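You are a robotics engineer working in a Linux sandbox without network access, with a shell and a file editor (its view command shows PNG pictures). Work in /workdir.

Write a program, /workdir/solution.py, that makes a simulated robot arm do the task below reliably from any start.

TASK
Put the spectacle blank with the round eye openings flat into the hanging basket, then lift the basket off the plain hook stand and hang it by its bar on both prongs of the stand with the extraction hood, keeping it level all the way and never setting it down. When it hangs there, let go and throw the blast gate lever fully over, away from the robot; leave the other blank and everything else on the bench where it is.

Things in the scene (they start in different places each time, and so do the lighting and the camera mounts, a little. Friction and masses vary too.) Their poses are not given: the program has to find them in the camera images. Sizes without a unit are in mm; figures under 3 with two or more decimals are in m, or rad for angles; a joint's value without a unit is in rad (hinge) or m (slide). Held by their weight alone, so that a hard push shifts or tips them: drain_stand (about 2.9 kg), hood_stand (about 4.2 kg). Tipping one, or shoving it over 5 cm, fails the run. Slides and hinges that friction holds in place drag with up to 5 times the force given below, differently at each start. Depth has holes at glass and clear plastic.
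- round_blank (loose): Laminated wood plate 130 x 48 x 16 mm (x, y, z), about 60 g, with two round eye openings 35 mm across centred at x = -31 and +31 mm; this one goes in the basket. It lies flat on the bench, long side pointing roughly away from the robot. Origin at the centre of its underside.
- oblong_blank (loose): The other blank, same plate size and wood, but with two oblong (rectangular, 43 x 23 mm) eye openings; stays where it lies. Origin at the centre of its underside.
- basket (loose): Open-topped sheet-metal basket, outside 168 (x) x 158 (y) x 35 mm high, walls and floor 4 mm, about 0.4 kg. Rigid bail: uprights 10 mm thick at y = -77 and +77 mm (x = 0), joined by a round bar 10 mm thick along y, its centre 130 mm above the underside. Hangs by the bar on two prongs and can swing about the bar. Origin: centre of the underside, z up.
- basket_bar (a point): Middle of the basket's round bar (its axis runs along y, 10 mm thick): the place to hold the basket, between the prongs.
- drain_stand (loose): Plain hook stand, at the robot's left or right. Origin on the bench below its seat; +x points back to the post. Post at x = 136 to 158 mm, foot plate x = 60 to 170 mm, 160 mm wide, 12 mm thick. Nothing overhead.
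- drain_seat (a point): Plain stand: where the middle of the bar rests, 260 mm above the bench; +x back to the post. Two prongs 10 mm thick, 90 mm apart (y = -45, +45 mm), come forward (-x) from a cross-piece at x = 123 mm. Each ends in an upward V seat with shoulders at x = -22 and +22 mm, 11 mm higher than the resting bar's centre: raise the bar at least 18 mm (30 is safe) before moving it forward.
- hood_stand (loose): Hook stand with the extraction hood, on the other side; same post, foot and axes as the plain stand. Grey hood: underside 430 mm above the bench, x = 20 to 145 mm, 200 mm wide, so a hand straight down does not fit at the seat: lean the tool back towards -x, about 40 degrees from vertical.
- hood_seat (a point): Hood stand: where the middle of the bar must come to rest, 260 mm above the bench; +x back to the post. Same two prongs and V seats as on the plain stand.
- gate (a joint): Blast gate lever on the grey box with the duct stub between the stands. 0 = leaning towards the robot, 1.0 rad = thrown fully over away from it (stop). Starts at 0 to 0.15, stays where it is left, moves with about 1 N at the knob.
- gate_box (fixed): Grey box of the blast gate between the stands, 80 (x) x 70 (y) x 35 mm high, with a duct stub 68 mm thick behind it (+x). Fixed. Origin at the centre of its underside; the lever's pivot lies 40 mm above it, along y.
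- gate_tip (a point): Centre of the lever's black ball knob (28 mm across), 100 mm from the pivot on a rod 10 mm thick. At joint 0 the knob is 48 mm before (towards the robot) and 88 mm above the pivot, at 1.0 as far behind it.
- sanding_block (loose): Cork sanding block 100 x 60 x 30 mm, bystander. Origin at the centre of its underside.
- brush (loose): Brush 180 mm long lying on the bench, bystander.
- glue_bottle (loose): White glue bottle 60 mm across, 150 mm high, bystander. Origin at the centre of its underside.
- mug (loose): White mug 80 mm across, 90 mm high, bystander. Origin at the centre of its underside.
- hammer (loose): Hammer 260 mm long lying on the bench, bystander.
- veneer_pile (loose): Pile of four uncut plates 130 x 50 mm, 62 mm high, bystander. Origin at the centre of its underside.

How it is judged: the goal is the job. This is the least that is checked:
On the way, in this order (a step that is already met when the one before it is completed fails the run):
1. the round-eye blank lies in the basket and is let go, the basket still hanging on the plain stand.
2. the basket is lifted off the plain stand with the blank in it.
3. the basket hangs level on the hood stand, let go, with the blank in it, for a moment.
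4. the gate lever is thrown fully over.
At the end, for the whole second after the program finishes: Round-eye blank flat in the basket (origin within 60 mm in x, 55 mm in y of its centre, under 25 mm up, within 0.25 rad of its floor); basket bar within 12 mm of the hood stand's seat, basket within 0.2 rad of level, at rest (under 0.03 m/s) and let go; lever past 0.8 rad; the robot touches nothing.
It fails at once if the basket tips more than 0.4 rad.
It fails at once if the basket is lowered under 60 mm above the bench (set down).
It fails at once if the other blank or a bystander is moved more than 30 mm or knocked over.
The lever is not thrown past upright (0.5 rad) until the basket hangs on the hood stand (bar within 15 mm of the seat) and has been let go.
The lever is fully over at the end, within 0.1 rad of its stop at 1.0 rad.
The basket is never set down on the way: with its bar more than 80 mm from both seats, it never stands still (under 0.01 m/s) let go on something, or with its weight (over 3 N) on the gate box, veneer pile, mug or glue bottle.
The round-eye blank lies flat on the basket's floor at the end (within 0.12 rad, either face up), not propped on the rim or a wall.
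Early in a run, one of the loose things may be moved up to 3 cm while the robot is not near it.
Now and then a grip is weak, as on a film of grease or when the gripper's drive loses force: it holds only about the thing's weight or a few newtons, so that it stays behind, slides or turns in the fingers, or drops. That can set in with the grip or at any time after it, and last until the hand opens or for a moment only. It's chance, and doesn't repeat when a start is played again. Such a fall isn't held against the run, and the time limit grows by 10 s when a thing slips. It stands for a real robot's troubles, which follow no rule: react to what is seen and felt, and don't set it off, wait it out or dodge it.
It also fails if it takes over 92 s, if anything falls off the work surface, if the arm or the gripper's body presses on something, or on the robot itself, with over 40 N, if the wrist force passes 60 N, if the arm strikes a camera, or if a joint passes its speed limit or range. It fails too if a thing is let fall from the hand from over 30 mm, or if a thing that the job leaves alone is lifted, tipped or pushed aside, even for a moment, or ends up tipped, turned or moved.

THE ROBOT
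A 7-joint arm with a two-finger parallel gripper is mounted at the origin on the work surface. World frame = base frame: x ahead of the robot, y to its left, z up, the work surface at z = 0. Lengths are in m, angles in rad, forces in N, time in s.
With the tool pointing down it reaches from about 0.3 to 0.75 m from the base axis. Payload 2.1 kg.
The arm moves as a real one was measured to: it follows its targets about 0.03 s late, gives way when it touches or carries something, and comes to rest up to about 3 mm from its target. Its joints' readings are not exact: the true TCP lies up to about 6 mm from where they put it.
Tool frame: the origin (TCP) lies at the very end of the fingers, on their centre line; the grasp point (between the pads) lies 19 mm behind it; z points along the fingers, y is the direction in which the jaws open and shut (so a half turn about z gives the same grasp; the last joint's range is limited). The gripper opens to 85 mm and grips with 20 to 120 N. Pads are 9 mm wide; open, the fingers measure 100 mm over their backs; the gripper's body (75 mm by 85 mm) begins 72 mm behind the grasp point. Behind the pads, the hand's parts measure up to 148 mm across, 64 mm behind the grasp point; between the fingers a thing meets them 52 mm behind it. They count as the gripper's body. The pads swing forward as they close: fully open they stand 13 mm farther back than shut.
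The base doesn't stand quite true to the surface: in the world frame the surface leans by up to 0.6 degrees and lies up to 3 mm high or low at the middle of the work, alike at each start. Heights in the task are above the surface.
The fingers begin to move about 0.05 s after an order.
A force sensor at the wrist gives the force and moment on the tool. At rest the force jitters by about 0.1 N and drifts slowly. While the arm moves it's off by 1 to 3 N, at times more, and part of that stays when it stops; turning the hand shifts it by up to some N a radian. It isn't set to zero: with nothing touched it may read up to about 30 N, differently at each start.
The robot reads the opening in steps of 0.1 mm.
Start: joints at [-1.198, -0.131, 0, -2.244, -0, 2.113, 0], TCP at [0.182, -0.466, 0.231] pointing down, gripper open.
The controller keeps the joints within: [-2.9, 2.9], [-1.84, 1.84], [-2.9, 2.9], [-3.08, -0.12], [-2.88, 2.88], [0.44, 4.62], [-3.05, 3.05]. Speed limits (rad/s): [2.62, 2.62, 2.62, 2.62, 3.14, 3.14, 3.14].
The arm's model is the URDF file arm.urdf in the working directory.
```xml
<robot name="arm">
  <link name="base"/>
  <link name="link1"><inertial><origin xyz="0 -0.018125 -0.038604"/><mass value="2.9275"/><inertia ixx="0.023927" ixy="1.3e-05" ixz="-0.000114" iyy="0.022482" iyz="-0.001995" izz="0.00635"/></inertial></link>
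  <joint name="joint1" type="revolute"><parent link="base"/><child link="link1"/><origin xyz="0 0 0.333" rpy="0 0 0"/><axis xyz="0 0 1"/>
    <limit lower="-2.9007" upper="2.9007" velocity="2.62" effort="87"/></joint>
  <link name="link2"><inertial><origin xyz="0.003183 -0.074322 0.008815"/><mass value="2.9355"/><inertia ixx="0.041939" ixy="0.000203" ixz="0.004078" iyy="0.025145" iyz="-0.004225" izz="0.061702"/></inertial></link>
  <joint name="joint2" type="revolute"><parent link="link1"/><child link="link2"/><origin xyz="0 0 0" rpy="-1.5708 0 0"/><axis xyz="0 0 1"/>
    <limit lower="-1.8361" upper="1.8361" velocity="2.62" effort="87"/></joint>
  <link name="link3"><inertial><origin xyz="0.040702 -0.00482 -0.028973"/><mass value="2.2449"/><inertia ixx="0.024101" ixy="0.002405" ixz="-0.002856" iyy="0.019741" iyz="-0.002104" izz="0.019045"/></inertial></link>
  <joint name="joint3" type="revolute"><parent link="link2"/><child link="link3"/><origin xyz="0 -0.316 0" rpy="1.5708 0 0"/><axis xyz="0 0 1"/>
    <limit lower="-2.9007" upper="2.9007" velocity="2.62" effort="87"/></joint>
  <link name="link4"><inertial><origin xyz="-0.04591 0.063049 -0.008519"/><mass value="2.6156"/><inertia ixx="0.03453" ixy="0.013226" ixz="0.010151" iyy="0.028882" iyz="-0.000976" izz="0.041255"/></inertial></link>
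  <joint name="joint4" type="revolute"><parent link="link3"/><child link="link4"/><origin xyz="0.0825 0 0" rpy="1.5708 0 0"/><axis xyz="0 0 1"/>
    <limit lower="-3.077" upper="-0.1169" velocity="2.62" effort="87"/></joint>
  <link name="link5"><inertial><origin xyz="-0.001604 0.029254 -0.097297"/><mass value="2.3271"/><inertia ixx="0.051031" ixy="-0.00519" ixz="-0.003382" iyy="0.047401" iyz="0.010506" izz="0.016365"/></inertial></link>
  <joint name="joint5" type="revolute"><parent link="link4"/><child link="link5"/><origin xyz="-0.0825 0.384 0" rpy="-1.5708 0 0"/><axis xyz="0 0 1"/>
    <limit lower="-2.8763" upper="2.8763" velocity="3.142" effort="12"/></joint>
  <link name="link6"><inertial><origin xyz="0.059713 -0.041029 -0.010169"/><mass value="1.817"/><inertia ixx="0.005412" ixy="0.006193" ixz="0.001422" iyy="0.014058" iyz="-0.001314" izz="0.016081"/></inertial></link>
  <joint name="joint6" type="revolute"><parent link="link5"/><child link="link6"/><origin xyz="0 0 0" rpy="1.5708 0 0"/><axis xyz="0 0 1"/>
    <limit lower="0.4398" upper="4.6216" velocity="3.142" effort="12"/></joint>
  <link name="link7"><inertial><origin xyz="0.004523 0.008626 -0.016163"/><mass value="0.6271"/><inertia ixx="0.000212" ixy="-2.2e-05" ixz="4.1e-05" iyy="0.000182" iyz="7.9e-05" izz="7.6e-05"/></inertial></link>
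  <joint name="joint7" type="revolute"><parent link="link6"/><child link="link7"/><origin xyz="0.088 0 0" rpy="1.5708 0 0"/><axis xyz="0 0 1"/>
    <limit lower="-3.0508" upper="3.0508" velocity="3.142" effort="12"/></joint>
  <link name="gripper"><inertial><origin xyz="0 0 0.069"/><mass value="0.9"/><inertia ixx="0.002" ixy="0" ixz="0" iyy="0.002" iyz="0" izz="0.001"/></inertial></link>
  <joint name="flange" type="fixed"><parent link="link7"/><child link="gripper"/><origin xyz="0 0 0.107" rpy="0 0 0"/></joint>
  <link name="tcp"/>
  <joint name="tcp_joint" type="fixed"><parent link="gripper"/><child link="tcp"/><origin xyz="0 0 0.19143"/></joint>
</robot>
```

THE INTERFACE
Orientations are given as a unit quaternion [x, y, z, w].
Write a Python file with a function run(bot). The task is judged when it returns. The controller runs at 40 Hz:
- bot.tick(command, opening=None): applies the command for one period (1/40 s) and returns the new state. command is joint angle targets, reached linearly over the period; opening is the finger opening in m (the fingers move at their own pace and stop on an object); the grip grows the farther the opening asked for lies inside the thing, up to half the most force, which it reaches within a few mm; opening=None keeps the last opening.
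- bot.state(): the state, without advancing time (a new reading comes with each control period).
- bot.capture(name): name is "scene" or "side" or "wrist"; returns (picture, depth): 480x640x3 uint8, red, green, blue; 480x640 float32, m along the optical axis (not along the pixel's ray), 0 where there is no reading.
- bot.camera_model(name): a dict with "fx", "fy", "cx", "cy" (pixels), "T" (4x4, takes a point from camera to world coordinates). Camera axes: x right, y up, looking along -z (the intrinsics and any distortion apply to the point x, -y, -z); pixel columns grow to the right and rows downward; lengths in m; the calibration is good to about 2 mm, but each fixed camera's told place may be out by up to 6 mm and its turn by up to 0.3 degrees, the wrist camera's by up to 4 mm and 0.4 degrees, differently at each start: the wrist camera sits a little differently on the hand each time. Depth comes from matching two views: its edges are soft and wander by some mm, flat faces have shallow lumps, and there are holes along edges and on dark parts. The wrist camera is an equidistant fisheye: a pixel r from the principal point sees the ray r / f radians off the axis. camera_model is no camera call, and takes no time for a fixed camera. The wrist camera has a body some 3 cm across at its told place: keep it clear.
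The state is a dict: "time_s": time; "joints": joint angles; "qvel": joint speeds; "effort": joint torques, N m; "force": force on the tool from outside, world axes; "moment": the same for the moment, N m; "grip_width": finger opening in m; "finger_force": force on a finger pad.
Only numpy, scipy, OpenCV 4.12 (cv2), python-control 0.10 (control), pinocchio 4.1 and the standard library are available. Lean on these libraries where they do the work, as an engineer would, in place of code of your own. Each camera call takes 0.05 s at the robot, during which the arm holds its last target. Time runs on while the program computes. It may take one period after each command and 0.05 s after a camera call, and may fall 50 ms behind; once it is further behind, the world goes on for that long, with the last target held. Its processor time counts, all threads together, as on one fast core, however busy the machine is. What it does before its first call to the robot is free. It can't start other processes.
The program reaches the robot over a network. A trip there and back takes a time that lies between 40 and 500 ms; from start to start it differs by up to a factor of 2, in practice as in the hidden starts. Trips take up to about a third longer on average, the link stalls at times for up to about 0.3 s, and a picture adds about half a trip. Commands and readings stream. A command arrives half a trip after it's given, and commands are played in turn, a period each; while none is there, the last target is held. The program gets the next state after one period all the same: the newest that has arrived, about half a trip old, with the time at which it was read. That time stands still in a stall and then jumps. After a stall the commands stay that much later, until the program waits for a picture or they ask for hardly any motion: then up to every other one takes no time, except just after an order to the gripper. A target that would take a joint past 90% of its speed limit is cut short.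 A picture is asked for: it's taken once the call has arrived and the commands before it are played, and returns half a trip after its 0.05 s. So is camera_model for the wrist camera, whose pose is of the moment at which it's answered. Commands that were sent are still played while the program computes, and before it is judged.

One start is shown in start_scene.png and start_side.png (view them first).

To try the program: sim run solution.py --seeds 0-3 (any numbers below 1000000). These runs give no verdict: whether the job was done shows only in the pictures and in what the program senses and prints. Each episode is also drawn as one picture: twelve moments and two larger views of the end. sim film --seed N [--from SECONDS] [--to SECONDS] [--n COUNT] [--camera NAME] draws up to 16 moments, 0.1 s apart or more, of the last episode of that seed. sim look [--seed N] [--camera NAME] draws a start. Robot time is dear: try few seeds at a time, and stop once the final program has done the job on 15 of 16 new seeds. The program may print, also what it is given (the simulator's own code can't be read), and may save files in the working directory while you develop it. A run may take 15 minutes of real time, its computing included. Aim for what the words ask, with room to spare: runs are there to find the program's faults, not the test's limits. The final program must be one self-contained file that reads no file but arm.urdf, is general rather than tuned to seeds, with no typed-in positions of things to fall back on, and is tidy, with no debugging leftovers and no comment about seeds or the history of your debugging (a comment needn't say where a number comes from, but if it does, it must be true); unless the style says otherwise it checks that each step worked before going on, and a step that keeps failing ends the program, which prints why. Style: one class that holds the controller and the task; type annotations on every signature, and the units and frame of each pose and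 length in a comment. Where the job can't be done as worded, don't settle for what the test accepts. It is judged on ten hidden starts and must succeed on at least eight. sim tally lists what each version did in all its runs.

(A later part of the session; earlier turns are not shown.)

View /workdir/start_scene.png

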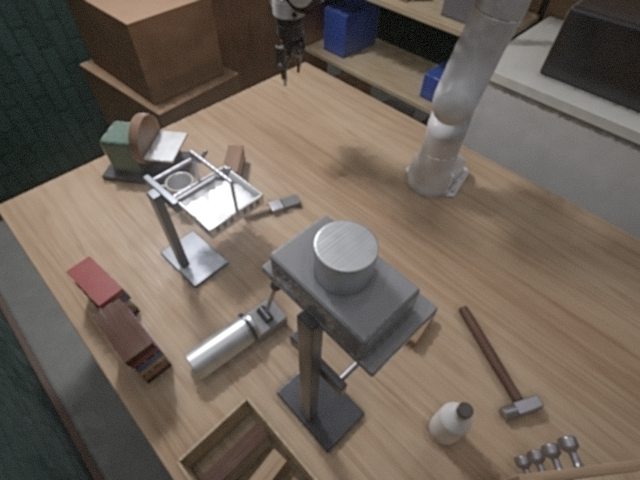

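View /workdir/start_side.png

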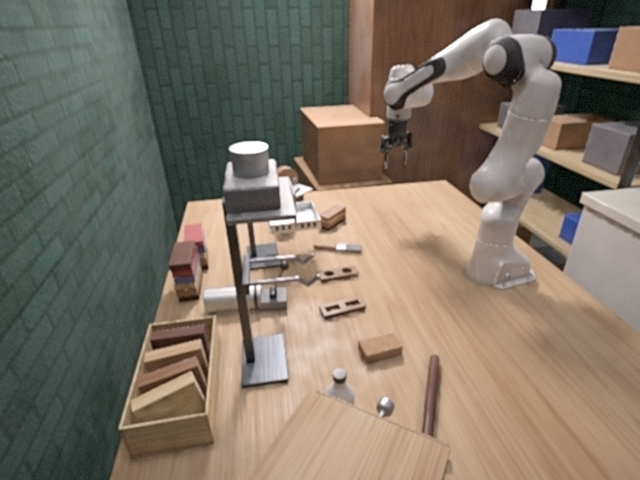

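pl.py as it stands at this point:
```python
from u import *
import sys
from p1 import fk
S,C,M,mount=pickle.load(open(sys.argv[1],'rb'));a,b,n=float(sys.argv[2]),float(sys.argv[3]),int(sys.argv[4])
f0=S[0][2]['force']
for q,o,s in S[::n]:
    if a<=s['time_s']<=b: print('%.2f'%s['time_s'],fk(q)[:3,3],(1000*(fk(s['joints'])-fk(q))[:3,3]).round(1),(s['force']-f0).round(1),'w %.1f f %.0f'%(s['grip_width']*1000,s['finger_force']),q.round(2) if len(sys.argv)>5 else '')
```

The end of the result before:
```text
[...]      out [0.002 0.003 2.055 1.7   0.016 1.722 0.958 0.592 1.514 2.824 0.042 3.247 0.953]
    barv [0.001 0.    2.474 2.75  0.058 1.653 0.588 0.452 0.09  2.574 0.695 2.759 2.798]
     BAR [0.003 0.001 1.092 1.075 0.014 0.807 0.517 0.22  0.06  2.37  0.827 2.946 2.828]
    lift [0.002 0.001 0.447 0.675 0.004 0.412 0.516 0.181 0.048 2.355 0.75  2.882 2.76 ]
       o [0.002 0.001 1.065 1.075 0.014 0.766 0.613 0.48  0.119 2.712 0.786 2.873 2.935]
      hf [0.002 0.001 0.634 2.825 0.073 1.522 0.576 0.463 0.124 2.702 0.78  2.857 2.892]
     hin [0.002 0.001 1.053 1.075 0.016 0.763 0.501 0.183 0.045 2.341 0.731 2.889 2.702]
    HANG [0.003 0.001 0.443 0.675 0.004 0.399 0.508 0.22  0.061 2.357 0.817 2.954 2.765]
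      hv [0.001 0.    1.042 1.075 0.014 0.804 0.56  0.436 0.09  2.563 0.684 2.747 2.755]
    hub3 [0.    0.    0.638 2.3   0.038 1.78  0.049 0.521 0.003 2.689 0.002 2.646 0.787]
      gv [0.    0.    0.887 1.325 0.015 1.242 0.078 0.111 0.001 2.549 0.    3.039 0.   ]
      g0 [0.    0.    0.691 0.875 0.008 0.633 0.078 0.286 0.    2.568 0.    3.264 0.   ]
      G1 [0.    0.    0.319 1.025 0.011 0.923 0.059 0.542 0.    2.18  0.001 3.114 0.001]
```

```bash
cd /workdir; cat solution.py wrap.txt > dev.py; sim run dev.py --seeds 1-2
```

```text
seed 1: ran (46.44 s, 0.91 s of it while the program computed)
  peaks (forces smoothed over 0.04 s; joint_speed as a share of its limit): {'wrist_N': 10.89, 'joint_speed': 0.56}
  printed:
    DBG [(array([0.618, 0.24 , 0.   ]), 0.12), (array([ 0.63 , -0.216,  0.   ]), -0.0), (array([ 0.702, -0.012,  0.   ]), 0.18)]
    DBG (52.50871658325195, 133.61203002929688) 124 464
    DBG (51.47617721557617, 133.4608612060547) 491 137
    DBG (51.563011169433594, 131.49916076660156) 130 668
    DBG (49.448699951171875, 132.20457458496094) 1139 236
    DBG blank [ 0.4924 -0.0912  0.0029] -0.005204038023787807
      7.8 s  grip: 45.1 mm, 62 N
    DBG locate basket [0.6169 0.2456 0.1375] 0.145 0.022 202
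    DBG hold [ 0.0002 -0.      0.0017] 0.005 57
    DBG stop 16.31 [-0.3 -0.2  2.2] [-0.0004 -0.0008  0.0008]
    DBG locate basket [0.6184 0.2436 0.1361] 0.147 0.021 400
    DBG in basket 851 17
     23.6 s  grip: 6.4 mm, 59 N
    DBG closed [-2.1 -0.3 -0.1]
     24.8 s  lifted 5.8 N
    DBG locate hood stand [ 0.628  -0.2185  0.0054] -0.021 0.0 239
    DBG inhand [-0.0005  0.0049 -0.0167] 0.0022377939232700334 333
    DBG stop 33.23 [-3.   0.5  3.4] [-0.0021  0.001   0.0003]
    DBG locate basket [ 0.6288 -0.2211  0.1349] -0.024 0.016 392
    DBG in basket 886 11
    DBG locate hood stand [ 0.6278 -0.219   0.0052] -0.016 0.0 205
    DBG seat [-0.0001 -0.0004  0.2597] True
    DBG locate gate [ 0.7062 -0.0087  0.0063] 0.211 0.0 121
    DBG knob [-0.0373 -0.0005  0.1329] 11.4 0.10010497003993842
    DBG knob [ 0.0461 -0.0014  0.1278] 11.2 0.09911935289095643
     45.0 s  lever at 0.98 rad
     45.0 s  done
    LOG data/r_2044.pkl
seed 2: ran (49.17 s, 0.95 s of it while the program computed)
  peaks (forces smoothed over 0.04 s; joint_speed as a share of its limit): {'wrist_N': 9.79, 'joint_speed': 0.58}
  printed:
    DBG [(array([ 0.606, -0.252,  0.   ]), -0.12), (array([0.63 , 0.252, 0.   ]), -0.06), (array([0.69 , 0.006, 0.   ]), 0.12)]
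    DBG (51.72867202758789, 133.88827514648438) 87 408
    DBG (135.50904846191406, 51.41191101074219) 427 111
    DBG (51.48179626464844, 132.7992401123047) 117 817
    DBG (133.21908569335938, 50.62242889404297) 1102 247
    DBG blank [ 0.5426 -0.0782  0.002 ] 0.09692051935477046
      7.9 s  grip: 45.2 mm, 62 N
    DBG locate basket [ 0.6177 -0.2553  0.135 ] -0.122 0.014 157
    DBG hold [-0.0007  0.      0.0013] 0.001 55
    DBG stop 16.75 [-0.1 -0.3  2.4] [-0.0002  0.0005  0.0037]
    DBG locate basket [ 0.6182 -0.255   0.1339] -0.116 0.012 423
    DBG in basket 853 2
     24.1 s  grip: 6.6 mm, 59 N
    DBG closed [-2.3  0.7  0.2]
     25.3 s  lifted 4.4 N
    DBG locate hood stand [0.6407 0.289  0.0066] -0.124 0.0 209
    DBG inhand [-0.0005  0.0035 -0.0185] 0.0033554008436639856 388
    DBG stop 34.59 [-2.4  0.1  4. ] [-0.0017 -0.      0.0007]
    DBG locate basket [0.6421 0.2917 0.1343] -0.122 0.014 424
    DBG in basket 863 2
    DBG locate hood stand [0.6408 0.2882 0.006 ] -0.119 0.0 207
    DBG seat [-0.0008  0.0028  0.2583] True
    DBG locate gate [0.6894 0.0069 0.004 ] 0.133 0.0 120
    DBG knob [-0.0458 -0.0032  0.1297] 11.9 0.10070534231172379
    DBG knob [ 0.0461 -0.0038  0.1283] 12.5 0.09964810739102267
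     47.8 s  lever at 0.98 rad
     47.8 s  done
    LOG data/r_33666.pkl
seed 1 drawn, picture: /workdir/pics/film_8_1.png
seed 2 drawn, picture: /workdir/pics/film_8_2.png
2 run
```

View /workdir/pics/film_8_1.png

```bash
cd /workdir; python3 pl.py data/r_2044.pkl 13 46 8; sim film --seed 1 --from 13.5 --to 18 --n 12 --camera side
```

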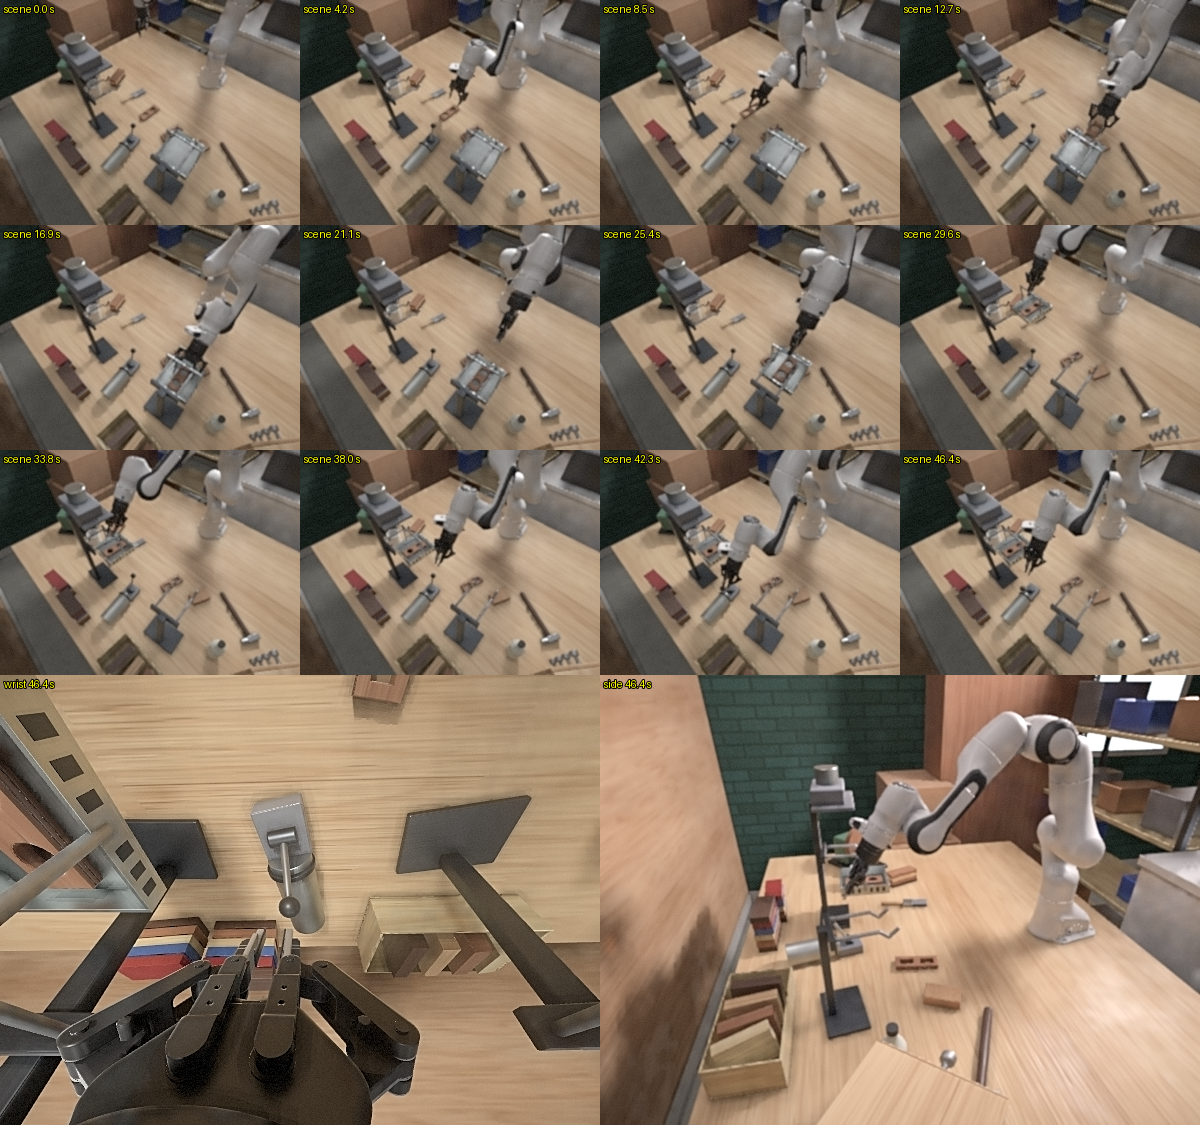

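```text
13.18 [0.5498 0.2365 0.189 ] [-0.5 -0.2 -1.1] [-0.1  0.3 -0.4] w 47.0 f 20 
13.38 [0.5548 0.2373 0.189 ] [-5.5 -1.  -1.2] [-0.5  0.6 -0.2] w 47.0 f 20 
13.58 [0.5737 0.24   0.1894] [-11.1  -2.   -1. ] [-1.1  0.5 -0.6] w 47.0 f 20 
13.78 [0.5928 0.2428 0.1897] [-9.6 -2.7 -0.6] [-0.3  0.2 -0.5] w 47.0 f 20 
13.98 [0.6119 0.2456 0.1901] [-10.2  -2.   -0.9] [-0.3  0.8 -0.1] w 47.0 f 20 
14.18 [0.6191 0.2466 0.1902] [-0.3 -1.4 -0.2] [ 1.8  0.4 -0. ] w 47.0 f 20 
14.38 [0.6191 0.2466 0.1902] [ 0.1 -0.2 -1. ] [-0.6  0.7 -0.6] w 47.0 f 20 
14.58 [0.6191 0.2466 0.1876] [ 0.  -0.2  1.7] [-0.5  0.7 -0.6] w 47.0 f 20 
14.78 [0.6194 0.2465 0.1741] [-1.5  0.   5.7] [-0.   0.5 -0.4] w 47.0 f 20 
14.98 [0.6197 0.2463 0.1605] [-1.2 -1.   4.3] [ 0.1  0.1 -0.3] w 47.0 f 20 
15.18 [0.6197 0.2463 0.1562] [-1.4 -1.3 -2.6] [-0.2  0.3 -1.7] w 47.0 f 20 
15.38 [0.6197 0.2463 0.1562] [-0.  -0.2 -1.3] [ 0.2  0.5 -0.3] w 47.0 f 20 
15.53 [0.6197 0.2463 0.1555] [-0.  -0.2 -0.6] [-0.2  0.5 -0.7] w 47.0 f 20 
15.78 [0.6198 0.2462 0.1525] [-0.2 -0.4  1.6] [-0.3  0.5 -0.8] w 47.0 f 20 
15.98 [0.6199 0.2462 0.1495] [-1.2 -0.2  0.7] [-0.5  0.6 -0.5] w 47.0 f 20 
16.18 [0.6199 0.2462 0.1466] [-1.1 -0.9  0.9] [-0.8  0.2  0.8] w 47.0 f 20 
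16.38 [0.6198 0.2459 0.1465] [ 0.1 -0.5  0.1] [-0.2  0.1  1.9] w 47.0 f 21 
16.58 [0.6195 0.2454 0.147 ] [ 0.4 -0.  -0.4] [-0.4  0.2  1.7] w 47.0 f 20 
16.78 [0.6195 0.2454 0.147 ] [ 0.4 -0.1 -0.5] [-0.6  0.3  0.2] w 51.8 f 0 
16.98 [0.6193 0.2454 0.1472] [ 0.5 -0.1 -0.7] [-0.3  0.4  0.1] w 66.0 f 0 
17.18 [0.6097 0.2442 0.1581] [ 9.3  0.7 -9.3] [ 0.6  1.  -1. ] w 66.0 f 0 
17.38 [0.5868 0.2413 0.1807] [14.   3.3 -9.6] [-0.4  0.5 -0.5] w 66.0 f 0 
17.57 [0.571  0.2393 0.1956] [ 7.8  2.4 -7. ] [-0.6  0.6  0.1] w 66.0 f 0 
17.78 [0.5573 0.2375 0.2089] [ 7.8  1.6 -6. ] [0.  1.1 0.2] w 66.0 f 0 
17.98 [0.5436 0.2358 0.2223] [ 7.3  1.9 -6.2] [-0.5  0.6 -0. ] w 66.0 f 0 
18.18 [0.5287 0.2338 0.2369] [ 8.5  1.7 -7.4] [0.3 0.5 0.2] w 66.0 f 0 
18.38 [0.5206 0.2331 0.2449] [ 2.1  1.4 -1.4] [-0.9  0.7  1.1] w 66.0 f 0 
18.58 [0.5204 0.2331 0.2451] [-0.5  0.1 -0. ] [-0.2  0.3  0. ] w 66.0 f 0 
18.77 [0.5205 0.2331 0.2455] [-0.6  0.  -0.5] [-0.1  0.4 -0.1] w 62.5 f 0 
18.98 [0.5213 0.2333 0.2526] [-0.6 -1.8 -6. ] [-0.6  0.5 -0.5] w 44.9 f 0 
19.18 [0.5229 0.2337 0.2677] [ 0.3 -0.9 -8.3] [-0.9  0.2 -0.2] w 44.9 f 0 
19.38 [0.5245 0.2343 0.2836] [-0.3 -0.6 -8. ] [-0.2  0.2 -0.1] w 44.9 f 0 
19.57 [0.526  0.2349 0.2998] [-0.7 -1.4 -7.3] [-0.2  0.5 -0. ] w 44.9 f 0 
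19.78 [0.5276 0.2352 0.316 ] [-0.7 -0.8 -6.4] [ 0.5 -0.9  0.6] w 44.9 f 0 
19.98 [0.5294 0.2349 0.3304] [-0.9 -0.6 -5.3] [-1.1  0.3  0.1] w 44.9 f 0 
20.18 [0.5302 0.2347 0.3371] [-0.5 -0.8 -0.6] [-0.2 -0.   0.9] w 44.9 f 0 
20.38 [0.5303 0.2347 0.3374] [-0.7 -0.3 -0. ] [ 0.   0.2 -0.1] w 44.9 f 0 
20.79 [0.5305 0.2347 0.3373] [-0.9 -0.3 -0.2] [-0.2  0.1 -0.1] w 44.9 f 0 
21.00 [0.5423 0.2359 0.3295] [-11.2  -1.6   6. ] [-1.2  0.1  0.6] w 44.9 f 0 
21.19 [0.5723 0.2388 0.3087] [-19.6  -2.1  11. ] [-1.1  0.3 -0.1] w 44.9 f 0 
21.40 [0.5952 0.2408 0.2924] [-7.7 -0.9  2.1] [ 0.3 -0.4 -0.5] w 44.9 f 0 
21.60 [0.5983 0.2411 0.2902] [ 0.1  0.3 -1.8] [-0.1  0.1 -0. ] w 44.9 f 0 
21.80 [0.5983 0.2411 0.2902] [ 0.2  0.3 -0.1] [-0.3  0.2  0.2] w 44.9 f 0 
22.00 [0.6002 0.2413 0.2877] [-1.7  0.   2.4] [-0.2  0.1  0.1] w 44.9 f 0 
22.20 [0.6111 0.243  0.2731] [-8.7 -1.9  7.9] [-0.8 -0.3  0.8] w 44.9 f 0 
22.40 [0.6225 0.2447 0.258 ] [-6.  -1.6  4.5] [-0.3  0.2 -0.3] w 44.9 f 0 
22.60 [0.6282 0.2455 0.2504] [-2.  -0.8 -0.2] [ 0.1  0.7 -0.2] w 44.9 f 0 
22.80 [0.6282 0.2455 0.2504] [ 0.2  0.2 -0.7] [-0.4  0.3  0.4] w 44.9 f 0 
23.00 [0.6282 0.2455 0.2504] [0.1 0.3 0. ] [-0.2  0.2  0.2] w 44.9 f 0 
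23.20 [0.6282 0.2455 0.2504] [0.1 0.3 0. ] [-0.1  0.4  0.3] w 29.0 f 0 
23.40 [0.6282 0.2455 0.2504] [-1.3  0.2 -1. ] [-1.9 -0.7 -0.3] w 6.4 f 59 
23.60 [0.6282 0.2455 0.2504] [-1.3  0.2 -1. ] [-2.1 -0.1  0.1] w 6.4 f 59 
23.80 [0.6282 0.2455 0.2508] [-1.3  0.2 -1.4] [-2.2  0.   0.1] w 6.4 f 59 
24.00 [0.6283 0.2455 0.2589] [-1.3  0.1 -9. ] [-0.4  1.  -4.9] w 6.4 f 58 
24.20 [0.6283 0.2455 0.2735] [ -0.3  -1.1 -12. ] [ 0.  -0.2 -5.2] w 6.4 f 59 
24.40 [0.6282 0.2455 0.2801] [-1.4 -0.9 -4.4] [-0.4  0.4 -4.7] w 6.4 f 59 
24.60 [0.6282 0.2455 0.2804] [-1.6 -0.9 -4.4] [-0.3  0.3 -5.6] w 6.4 f 59 
24.80 [0.6282 0.2455 0.2804] [-1.6 -0.9 -4.4] [-0.2  0.4 -5.6] w 6.4 f 59 
25.00 [0.6256 0.2451 0.2806] [ 1.  -0.5 -4.7] [-0.1  0.1 -5.5] w 6.4 f 59 
25.20 [0.6089 0.2428 0.2823] [11.5  1.6 -6.4] [ 1.4  0.4 -5.6] w 6.4 f 58 
25.40 [0.578  0.2383 0.2851] [15.4  2.9 -5.4] [ 0.2  0.1 -4.9] w 6.4 f 59 
25.60 [0.5447 0.2331 0.2878] [14.2  2.8 -5.3] [-0.2 -0.1 -5.4] w 6.4 f 59 
25.80 [0.5181 0.2221 0.2896] [ 8.9  7.4 -4.6] [-1.1  0.9 -5.6] w 6.4 f 59 
26.00 [0.5087 0.197  0.2897] [-0.2 13.2 -3.9] [-1.4  1.1 -5. ] w 6.4 f 59 
26.20 [0.5088 0.1638 0.2893] [-1.7 13.8 -4.2] [ 0.2  0.6 -5.5] w 6.4 f 59 
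26.40 [0.5097 0.1301 0.2888] [-1.5 13.8 -4.4] [-0.5  0.1 -5.9] w 6.4 f 59 
26.60 [0.5105 0.0963 0.2884] [-1.8 13.9 -4.3] [-0.2  0.7 -5.7] w 6.4 f 59 
26.80 [0.5113 0.0625 0.2879] [-1.9 14.1 -4.5] [-0.7 -0.1 -5. ] w 6.4 f 59 
26.99 [0.5121 0.0288 0.2874] [-2.3 28.6 -4.1] [-0.1 -0.1 -5.5] w 6.4 f 59 
27.20 [ 0.5129 -0.005   0.2869] [-2.5 35.7 -4.3] [-0.2  1.4 -5. ] w 6.4 f 59 
27.40 [ 0.5136 -0.0387  0.2865] [-2.6 32.4 -3.8] [-0.  -1.1 -5.1] w 6.4 f 59 
27.60 [ 0.5144 -0.0725  0.286 ] [-4.2 36.  -4.2] [-0.1  2.  -5.4] w 6.4 f 59 
27.80 [ 0.5152 -0.1062  0.2855] [-3.6 33.  -3.9] [-0.7 -1.4 -5.2] w 6.4 f 59 
27.99 [ 0.5159 -0.14    0.285 ] [-3.8 36.6 -4.1] [-0.   1.3 -5.4] w 6.4 f 59 
28.20 [ 0.5167 -0.1737  0.2846] [-3.9 34.1 -4.1] [-0.2  0.2 -5.5] w 6.4 f 59 
28.35 [ 0.5172 -0.2024  0.2842] [-3.9 37.6 -4.2] [ 0.4 -0.  -5.4] w 6.4 f 59 
28.60 [ 0.5174 -0.2148  0.284 ] [-3.3 11.6 -4.6] [-0.  -1.5 -5.3] w 6.4 f 59 
28.80 [ 0.5174 -0.216   0.284 ] [-2.5  0.5 -4.7] [-0.1 -0.6 -5.3] w 6.4 f 59 
29.25 [ 0.5174 -0.216   0.284 ] [-2.2  0.8 -4.6] [ 0.1  0.4 -5.5] w 6.4 f 59 
29.45 [ 0.5178 -0.216   0.284 ] [-2.7  0.9 -4.6] [ 0.1  0.4 -5.6] w 6.4 f 59 
29.65 [ 0.5266 -0.2164  0.2842] [-9.5  1.5 -4.5] [-1.   0.1 -5.5] w 6.4 f 59 
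29.85 [ 0.5474 -0.2172  0.2846] [-14.2   1.8  -4.5] [-0.3  0.1 -5.2] w 6.4 f 59 
30.05 [ 0.5704 -0.2179  0.2848] [-13.    1.6  -5.1] [-0.5  0.  -5. ] w 6.4 f 59 
30.25 [ 0.5937 -0.2185  0.2849] [-13.5   1.8  -4.7] [-0.7  0.5 -4.9] w 6.4 f 58 
30.45 [ 0.617  -0.2189  0.2849] [-13.1   2.1  -4.9] [ 0.1  0.3 -5.5] w 6.4 f 59 
30.65 [ 0.6361 -0.2192  0.2848] [-9.3  2.  -4.8] [ 0.   0.5 -4.7] w 6.4 f 59 
30.85 [ 0.6417 -0.2193  0.2847] [-1.9  1.1 -5.2] [ 0.5 -0.2 -5.3] w 6.4 f 58 
31.05 [ 0.6418 -0.2193  0.2847] [-1.4  0.5 -5. ] [-0.3 -0.  -5.5] w 6.4 f 59 
31.25 [ 0.6418 -0.2193  0.2847] [-1.4  0.6 -5. ] [-0.1  0.1 -5.4] w 6.4 f 59 
31.45 [ 0.6418 -0.2193  0.282 ] [-1.4  0.7 -2.3] [-0.4 -0.1 -5.1] w 6.4 f 59 
31.65 [ 0.6419 -0.2193  0.2716] [-2.5  1.2  1.5] [-0.5  0.2 -4.9] w 6.4 f 59 
31.85 [ 0.6418 -0.2193  0.2635] [-2.1  0.9 -3.3] [-0.6  0.2 -5.6] w 6.4 f 59 
32.04 [ 0.6418 -0.2193  0.2627] [-1.9  0.7 -5.1] [-0.1  0.2 -5.2] w 6.4 f 59 
32.25 [ 0.6418 -0.2193  0.2627] [-1.8  0.8 -5.1] [-0.3  0.2 -5.3] w 6.4 f 59 
32.45 [ 0.6418 -0.2193  0.2624] [-1.8  0.7 -4.8] [-0.3  0.3 -5.4] w 6.4 f 59 
32.65 [ 0.6418 -0.2193  0.2602] [-1.9  0.9 -2.8] [-0.2  0.1 -5.2] w 6.4 f 59 
32.85 [ 0.6418 -0.2193  0.2572] [-2.2  1.  -3.1] [-0.3  0.1 -5.2] w 6.4 f 59 
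33.05 [ 0.6418 -0.2193  0.2543] [-2.   0.9 -3. ] [-0.4 -0.  -4.9] w 6.4 f 59 
33.25 [ 0.6416 -0.2192  0.2513] [-1.8  0.8 -2.3] [-3.5  0.9 -1.8] w 6.4 f 59 
33.45 [ 0.6398 -0.2184  0.249 ] [-0.1  0.  -0.3] [-2.5  0.4  0.5] w 6.4 f 59 
33.65 [ 0.6398 -0.2184  0.249 ] [-0.3  0.1 -0.5] [-3.6  0.4  1.4] w 6.4 f 59 
33.85 [ 0.6398 -0.2184  0.249 ] [-0.4  0.1 -0.7] [-0.3  0.   0.2] w 33.6 f 0 
34.05 [ 0.6391 -0.2183  0.2499] [ 0.2  0.1 -1.6] [-0.4 -0.1  0.2] w 44.9 f 0 
34.25 [ 0.6276 -0.2181  0.2664] [ 10.4  -0.4 -12.2] [ 0.6 -0.3 -0.7] w 44.9 f 0 
34.45 [ 0.6115 -0.2178  0.289 ] [ 8.5 -0.4 -7.8] [-0.3  0.1  0.6] w 44.9 f 0 
34.65 [ 0.6051 -0.2176  0.2979] [1.  0.4 0.9] [-0.9 -0.   1.3] w 44.9 f 0 
34.85 [ 0.6051 -0.2176  0.298 ] [-0.4  0.7 -0.4] [-0.1 -0.2 -0.3] w 44.9 f 0 
35.05 [ 0.6028 -0.2176  0.2994] [ 1.9  0.7 -2.1] [-0.2 -0.1 -0. ] w 44.9 f 0 
35.24 [ 0.5765 -0.2177  0.316 ] [ 22.   -0.8 -12.7] [ 1.4 -0.3 -1.3] w 44.9 f 0 
35.45 [ 0.5467 -0.2169  0.3333] [10.3 -1.1 -2.1] [-2.   0.5  2. ] w 44.9 f 0 
35.65 [ 0.543  -0.2167  0.3354] [-2.5  1.5  1.3] [-0.6  0.1  0.5] w 44.9 f 0 
35.85 [ 0.543  -0.2167  0.3354] [-0.5 -0.2 -1.3] [-0.4  0.5  0.2] w 44.9 f 0 
36.33 [ 0.5428 -0.2153  0.335 ] [ 0.  -1.7 -0.3] [-0.5 -0.2  0.2] w 39.0 f 0 
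36.52 [ 0.5381 -0.1892  0.3275] [  4.2 -18.8   4.3] [-0.1 -1.7  0.3] w 16.0 f 0 
36.73 [ 0.5278 -0.135   0.3119] [  6.2 -23.2   6.9] [ 0.2 -0.2  0.4] w 16.0 f 0 
36.92 [ 0.5169 -0.0783  0.2955] [  4.8 -22.1   6.2] [-0.6 -0.   0.2] w 16.0 f 0 
37.12 [ 0.5073 -0.0238  0.2788] [  3.2 -20.6   6.4] [-0.4 -0.6 -0.5] w 16.0 f 0 
37.33 [0.5234 0.0009 0.2576] [-17.   -0.1  11.6] [-1.9  2.7  1.5] w 16.0 f 0 
37.52 [ 0.5695 -0.008   0.2294] [-26.1   8.6  13. ] [-0.1  0.8  0.2] w 16.0 f 0 
37.73 [ 0.6146 -0.0196  0.202 ] [-19.6   5.4   8.7] [ 0.7  1.1 -0.4] w 16.0 f 0 
37.92 [ 0.6325 -0.0244  0.1904] [-3.5  0.8 -1.2] [ 0.9  0.3 -0.4] w 16.0 f 0 
38.12 [ 0.6331 -0.0245  0.19  ] [ 0.9 -0.4 -0.6] [-0.1  0.6  0.8] w 16.0 f 0 
38.55 [ 0.6331 -0.0245  0.1898] [-0.1 -0.4 -0.3] [0.2 0.3 0.1] w 16.0 f 0 
38.75 [ 0.6324 -0.0223  0.1765] [-0.6 -2.2 10.5] [0.2 0.3 1.6] w 16.0 f 0 
38.95 [ 0.6324 -0.0173  0.1427] [-2.9 -2.4 16.1] [-0.7  0.9  0.6] w 16.0 f 0 
39.15 [ 0.6421 -0.0159  0.1152] [-8.3 -0.1  6.8] [-1.1  0.6 -0.6] w 16.0 f 0 
39.35 [ 0.645  -0.016   0.1101] [-0.3 -0.3 -2.6] [ 0.6  0.6 -0.7] w 16.0 f 0 
39.55 [ 0.645  -0.016   0.1101] [ 0.7 -0.3  0. ] [-0.2  0.7  0.8] w 16.0 f 0 
39.75 [ 0.6528 -0.0161  0.1149] [-6.5 -0.1 -4.3] [-0.9  0.8 -0.3] w 16.0 f 0 
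39.85 [ 0.6645 -0.0159  0.1214] [-13.   -0.6  -6.3] [-1.1  0.5  0.1] w 16.0 f 0 
40.15 [ 0.6775 -0.0131  0.1253] [-15.2  -3.   -4.8] [-4.9  1.4 -0. ] w 16.0 f 1 
40.35 [ 0.691  -0.0103  0.1274] [-15.4  -2.8  -2.3] [-4.5  0.4  1.6] w 16.0 f 2 
40.55 [ 0.7046 -0.0075  0.1274] [-15.2  -2.8   0.1] [-4.5  0.3  2.1] w 16.0 f 2 
40.75 [ 0.7181 -0.0047  0.1256] [-14.7  -2.8   2. ] [-4.   0.6  2.2] w 16.0 f 2 
40.95 [ 0.7308 -0.002   0.1221] [-13.8  -2.8   3.3] [-3.8 -0.1  2.8] w 16.0 f 2 
41.15 [ 0.7321 -0.0018  0.1217] [-2.6 -0.6 -0.2] [-2.4  0.4  2.1] w 16.0 f 2 
41.35 [ 0.7321 -0.0018  0.1217] [-1.  -0.4 -1.1] [-2.4  0.8  1.5] w 16.0 f 1 
41.55 [ 0.7347 -0.0012  0.1204] [-3.7 -0.9  0.2] [-2.8  0.5  1.5] w 16.0 f 1 
41.75 [ 0.7383 -0.0005  0.1188] [-4.7 -1.1  0.9] [-3.6  0.1  2.5] w 16.0 f 2 
41.95 [0.7419 0.0003 0.1171] [-4.2 -1.1  0.7] [-3.4  0.4  2.2] w 16.0 f 2 
42.15 [0.7454 0.001  0.1157] [-4.4 -1.1  0.6] [-3.5  0.3  2.3] w 16.0 f 2 
42.35 [0.7486 0.001  0.1174] [-5.4 -0.8 -2.3] [-7.6  0.1  2.9] w 16.0 f 3 
42.55 [0.7505 0.001  0.1186] [-7.2 -0.8 -3.2] [-10.4   0.4   1.1] w 16.0 f 4 
42.75 [0.7505 0.001  0.1186] [-7.2 -0.8 -3.2] [-11.1   0.2   1.3] w 16.0 f 5 
42.95 [0.7505 0.001  0.1186] [-7.2 -0.8 -3.2] [-11.1   0.4   1.3] w 16.0 f 5 
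43.15 [0.7505 0.001  0.1186] [-7.2 -0.8 -3.2] [-11.2   0.3   1.3] w 16.0 f 5 
43.35 [0.7505 0.001  0.1186] [-7.2 -0.8 -3.2] [-11.2   0.3   1.3] w 16.0 f 5 
43.55 [0.7505 0.001  0.1186] [-7.2 -0.8 -3.2] [-11.1   0.4   1.2] w 16.0 f 5 
43.75 [0.7474 0.001  0.1204] [-4.1 -0.8 -5. ] [-11.1   0.3   1.2] w 16.0 f 5 
43.95 [ 0.73   -0.0003  0.1383] [ 10.8   0.5 -18.7] [ 1.2  0.1 -4.3] w 16.0 f 1 
44.15 [ 0.7167 -0.0043  0.1725] [  7.1   3.  -16. ] [-0.6  0.9  0.4] w 16.0 f 0 
44.35 [ 0.7075 -0.0078  0.201 ] [ 5.1  1.3 -9.6] [-0.1  0.5  0.6] w 16.0 f 0 
44.55 [ 0.7058 -0.0084  0.2062] [-0.2  0.4  2. ] [-0.2  0.2  1.1] w 16.0 f 0 
44.75 [ 0.7058 -0.0084  0.2062] [-1.   0.4 -1.2] [-0.   0.5 -0.5] w 16.0 f 0 
picture: /workdir/pics/part_0_1.png
```

```bash
cd /workdir; python3 pl.py data/r_2044.pkl 7.5 13.2 3 | awk '{print $1,$(NF-2),$NF}' | tr '\n' ';'; echo;  python3 pl.py data/r_33666.pkl 0 50 8 | awk '{print $1,$(NF-2),$NF}' | tr '\n' ';'; sim film --seed 1 --from 14.2 --to 16.5 --n 4 --camera side
```

View /workdir/pics/part_0_1.png

```text
7.51 64.4 0;7.59 52.1 1;7.67 45.1 62;7.74 45.1 62;7.82 45.1 62;7.89 45.1 62;7.97 45.1 62;8.04 45.1 62;8.12 45.1 62;8.19 45.1 62;8.27 45.1 62;8.34 45.1 62;8.41 45.1 62;8.49 45.1 62;8.57 45.1 62;8.64 45.1 62;8.71 45.1 62;8.78 45.1 62;8.87 45.1 62;8.94 45.1 62;9.02 45.1 62;9.09 45.1 62;9.17 45.1 62;9.24 45.1 62;9.32 45.1 62;9.39 45.1 62;9.47 45.1 62;9.54 45.1 62;9.62 45.1 62;9.69 45.1 62;9.77 45.1 62;9.84 45.1 62;9.92 45.1 62;9.99 45.1 62;10.07 45.1 62;10.14 45.1 62;10.22 45.1 62;10.29 45.1 62;10.37 45.1 62;10.44 45.1 62;10.52 45.1 62;10.59 45.1 62;10.67 46.9 22;10.74 46.9 23;10.82 47.0 21;10.89 47.0 20;10.97 47.0 20;11.03 47.0 20;11.12 47.0 20;11.19 47.0 20;11.27 47.0 20;11.34 47.0 20;11.42 47.0 20;11.68 47.0 20;11.76 47.0 20;11.83 47.0 20;11.90 47.0 20;11.98 47.0 20;12.06 47.0 20;12.13 47.0 20;12.21 47.0 20;12.28 47.0 20;12.36 47.0 20;12.43 47.0 20;12.51 47.0 20;12.58 47.0 20;12.66 47.0 20;12.73 47.0 20;12.81 47.0 20;12.88 47.0 20;12.96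 47.0 20;13.03 47.0 20;13.11 47.0 20;13.18 47.0 20;
0.55 85.4 0;0.74 70.7 0;0.95 39.5 0;1.15 9.5 0;1.35 0.0 0;1.55 0.0 0;1.75 0.0 0;1.95 0.0 0;2.15 0.0 0;2.34 0.0 0;2.55 0.0 0;2.74 0.0 0;3.35 0.0 0;3.56 23.4 0;3.76 53.4 0;3.96 74.9 0;4.16 74.9 0;4.36 74.9 0;4.56 74.9 0;4.91 68.1 0;5.11 68.0 0;5.31 68.0 0;5.50 68.0 0;5.70 68.0 0;5.90 68.0 0;6.11 68.0 0;6.31 68.0 0;6.51 68.0 0;6.70 68.0 0;6.91 68.0 0;7.11 68.0 0;7.31 68.0 0;7.50 68.0 0;7.70 45.2 63;7.91 45.2 62;8.10 45.2 62;8.31 45.2 62;8.51 45.2 62;8.71 45.2 62;8.91 45.2 62;9.11 45.2 62;9.31 45.2 62;9.51 45.2 62;9.62 45.2 62;9.91 45.2 62;10.10 45.2 62;10.31 45.2 62;10.51 45.2 62;10.71 45.2 62;10.90 45.2 62;11.11 45.2 62;11.31 45.2 62;11.51 45.2 62;11.70 45.2 62;11.91 45.2 62;12.35 45.2 62;12.56 45.2 62;12.76 45.2 62;12.96 45.2 62;13.16 45.2 62;13.36 45.2 62;13.56 45.2 62;13.75 45.2 62;13.95 45.2 62;14.15 45.2 62;14.36 45.2 62;14.56 45.2 62;14.75 45.2 62;14.95 45.2 62;15.15 45.2 62;15.36 45.2 62;15.55 45.2 62;15.76 45.2 62;15.96 45.2 62;16.16 45.2 62;16.36 45.2 62;16.56 45.2 62;16.75 45.2 62;16.96 45.2 63;17.16 45.2 62;17.35 58.6 0;17.56 66.0 0;17.76 66.0 0;17.96 66.0 0;18.15 66.0 0;18.35 66.0 0;18.56 66.0 0;18.76 66.0 0;18.96 66.0 0;19.16 66.0 0;19.35 63.6 0;19.56 44.9 0;19.76 44.9 0;19.96 44.9 0;20.16 44.9 0;20.36 44.9 0;20.55 44.9 0;20.76 44.9 0;20.96 44.9 0;21.42 44.9 0;21.62 44.9 0;21.82 44.9 0;22.02 44.9 0;22.21 44.9 0;22.41 44.9 0;22.62 44.9 0;22.81 44.9 0;23.02 44.9 0;23.22 44.9 0;23.42 44.9 0;23.62 44.9 0;23.82 22.9 0;24.02 6.6 59;24.22 6.6 59;24.42 6.6 59;24.62 6.6 58;24.82 6.6 58;25.01 6.6 59;25.22 6.6 59;25.42 6.6 59;25.61 6.6 59;25.81 6.6 58;26.01 6.6 59;26.22 6.6 59;26.42 6.6 59;26.62 6.6 59;26.82 6.6 59;27.02 6.6 59;27.21 6.6 59;27.42 6.6 59;27.62 6.6 59;27.82 6.6 59;28.02 6.6 59;28.22 6.6 59;28.36 6.6 59;28.62 6.6 59;28.82 6.6 59;29.02 6.6 59;29.21 6.6 59;29.42 6.6 59;29.62 6.6 59;29.82 6.6 59;30.23 6.6 59;30.44 6.6 58;30.63 6.6 59;30.63 6.6 59;31.03 6.6 59;31.24 6.6 58;31.44 6.6 59;31.64 6.6 59;31.84 6.6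 59;32.03 6.6 59;32.24 6.6 59;32.44 6.6 59;32.64 6.6 59;32.84 6.6 59;33.04 6.6 59;33.24 6.6 59;33.43 6.6 59;33.63 6.6 59;33.84 6.6 59;34.03 6.6 59;34.24 6.6 59;34.44 6.6 59;34.64 6.6 59;34.84 6.6 59;35.04 7.1 45;35.24 36.2 0;35.44 44.9 0;35.64 44.9 0;35.83 44.9 0;36.03 44.9 0;36.23 44.9 0;36.44 44.9 0;36.64 44.9 0;36.84 44.9 0;37.03 44.9 0;37.24 44.9 0;37.59 44.9 0;37.97 34.1 0;38.17 16.0 0;38.38 16.0 0;38.57 16.0 0;38.77 16.0 0;38.98 16.0 0;39.17 16.0 0;39.38 16.0 0;39.58 16.0 0;39.77 16.0 0;39.98 16.0 0;40.17 16.0 0;40.38 16.0 0;40.58 16.0 0;40.77 16.0 0;41.20 16.0 0;41.41 16.0 0;41.61 16.0 0;41.80 16.0 0;42.01 16.0 0;42.20 16.0 0;42.40 16.0 0;42.61 16.0 0;42.81 16.0 3;43.01 16.0 2;43.21 16.0 2;43.41 16.0 2;43.61 16.0 2;43.80 16.0 2;44.00 16.0 2;44.21 16.0 1;44.41 16.0 2;44.61 16.0 2;44.81 16.0 2;45.01 16.0 2;45.20 16.0 3;45.41 16.0 4;45.61 16.0 4;45.80 16.0 4;46.00 16.0 4;46.21 16.0 4;46.41 16.0 4;46.61 16.0 4;46.81 16.0 0;47.01 16.0 0;47.20 16.0 0;47.41 16.0 0;47.61 16.0 0;picture: /workdir/pics/part_1_1.png
```

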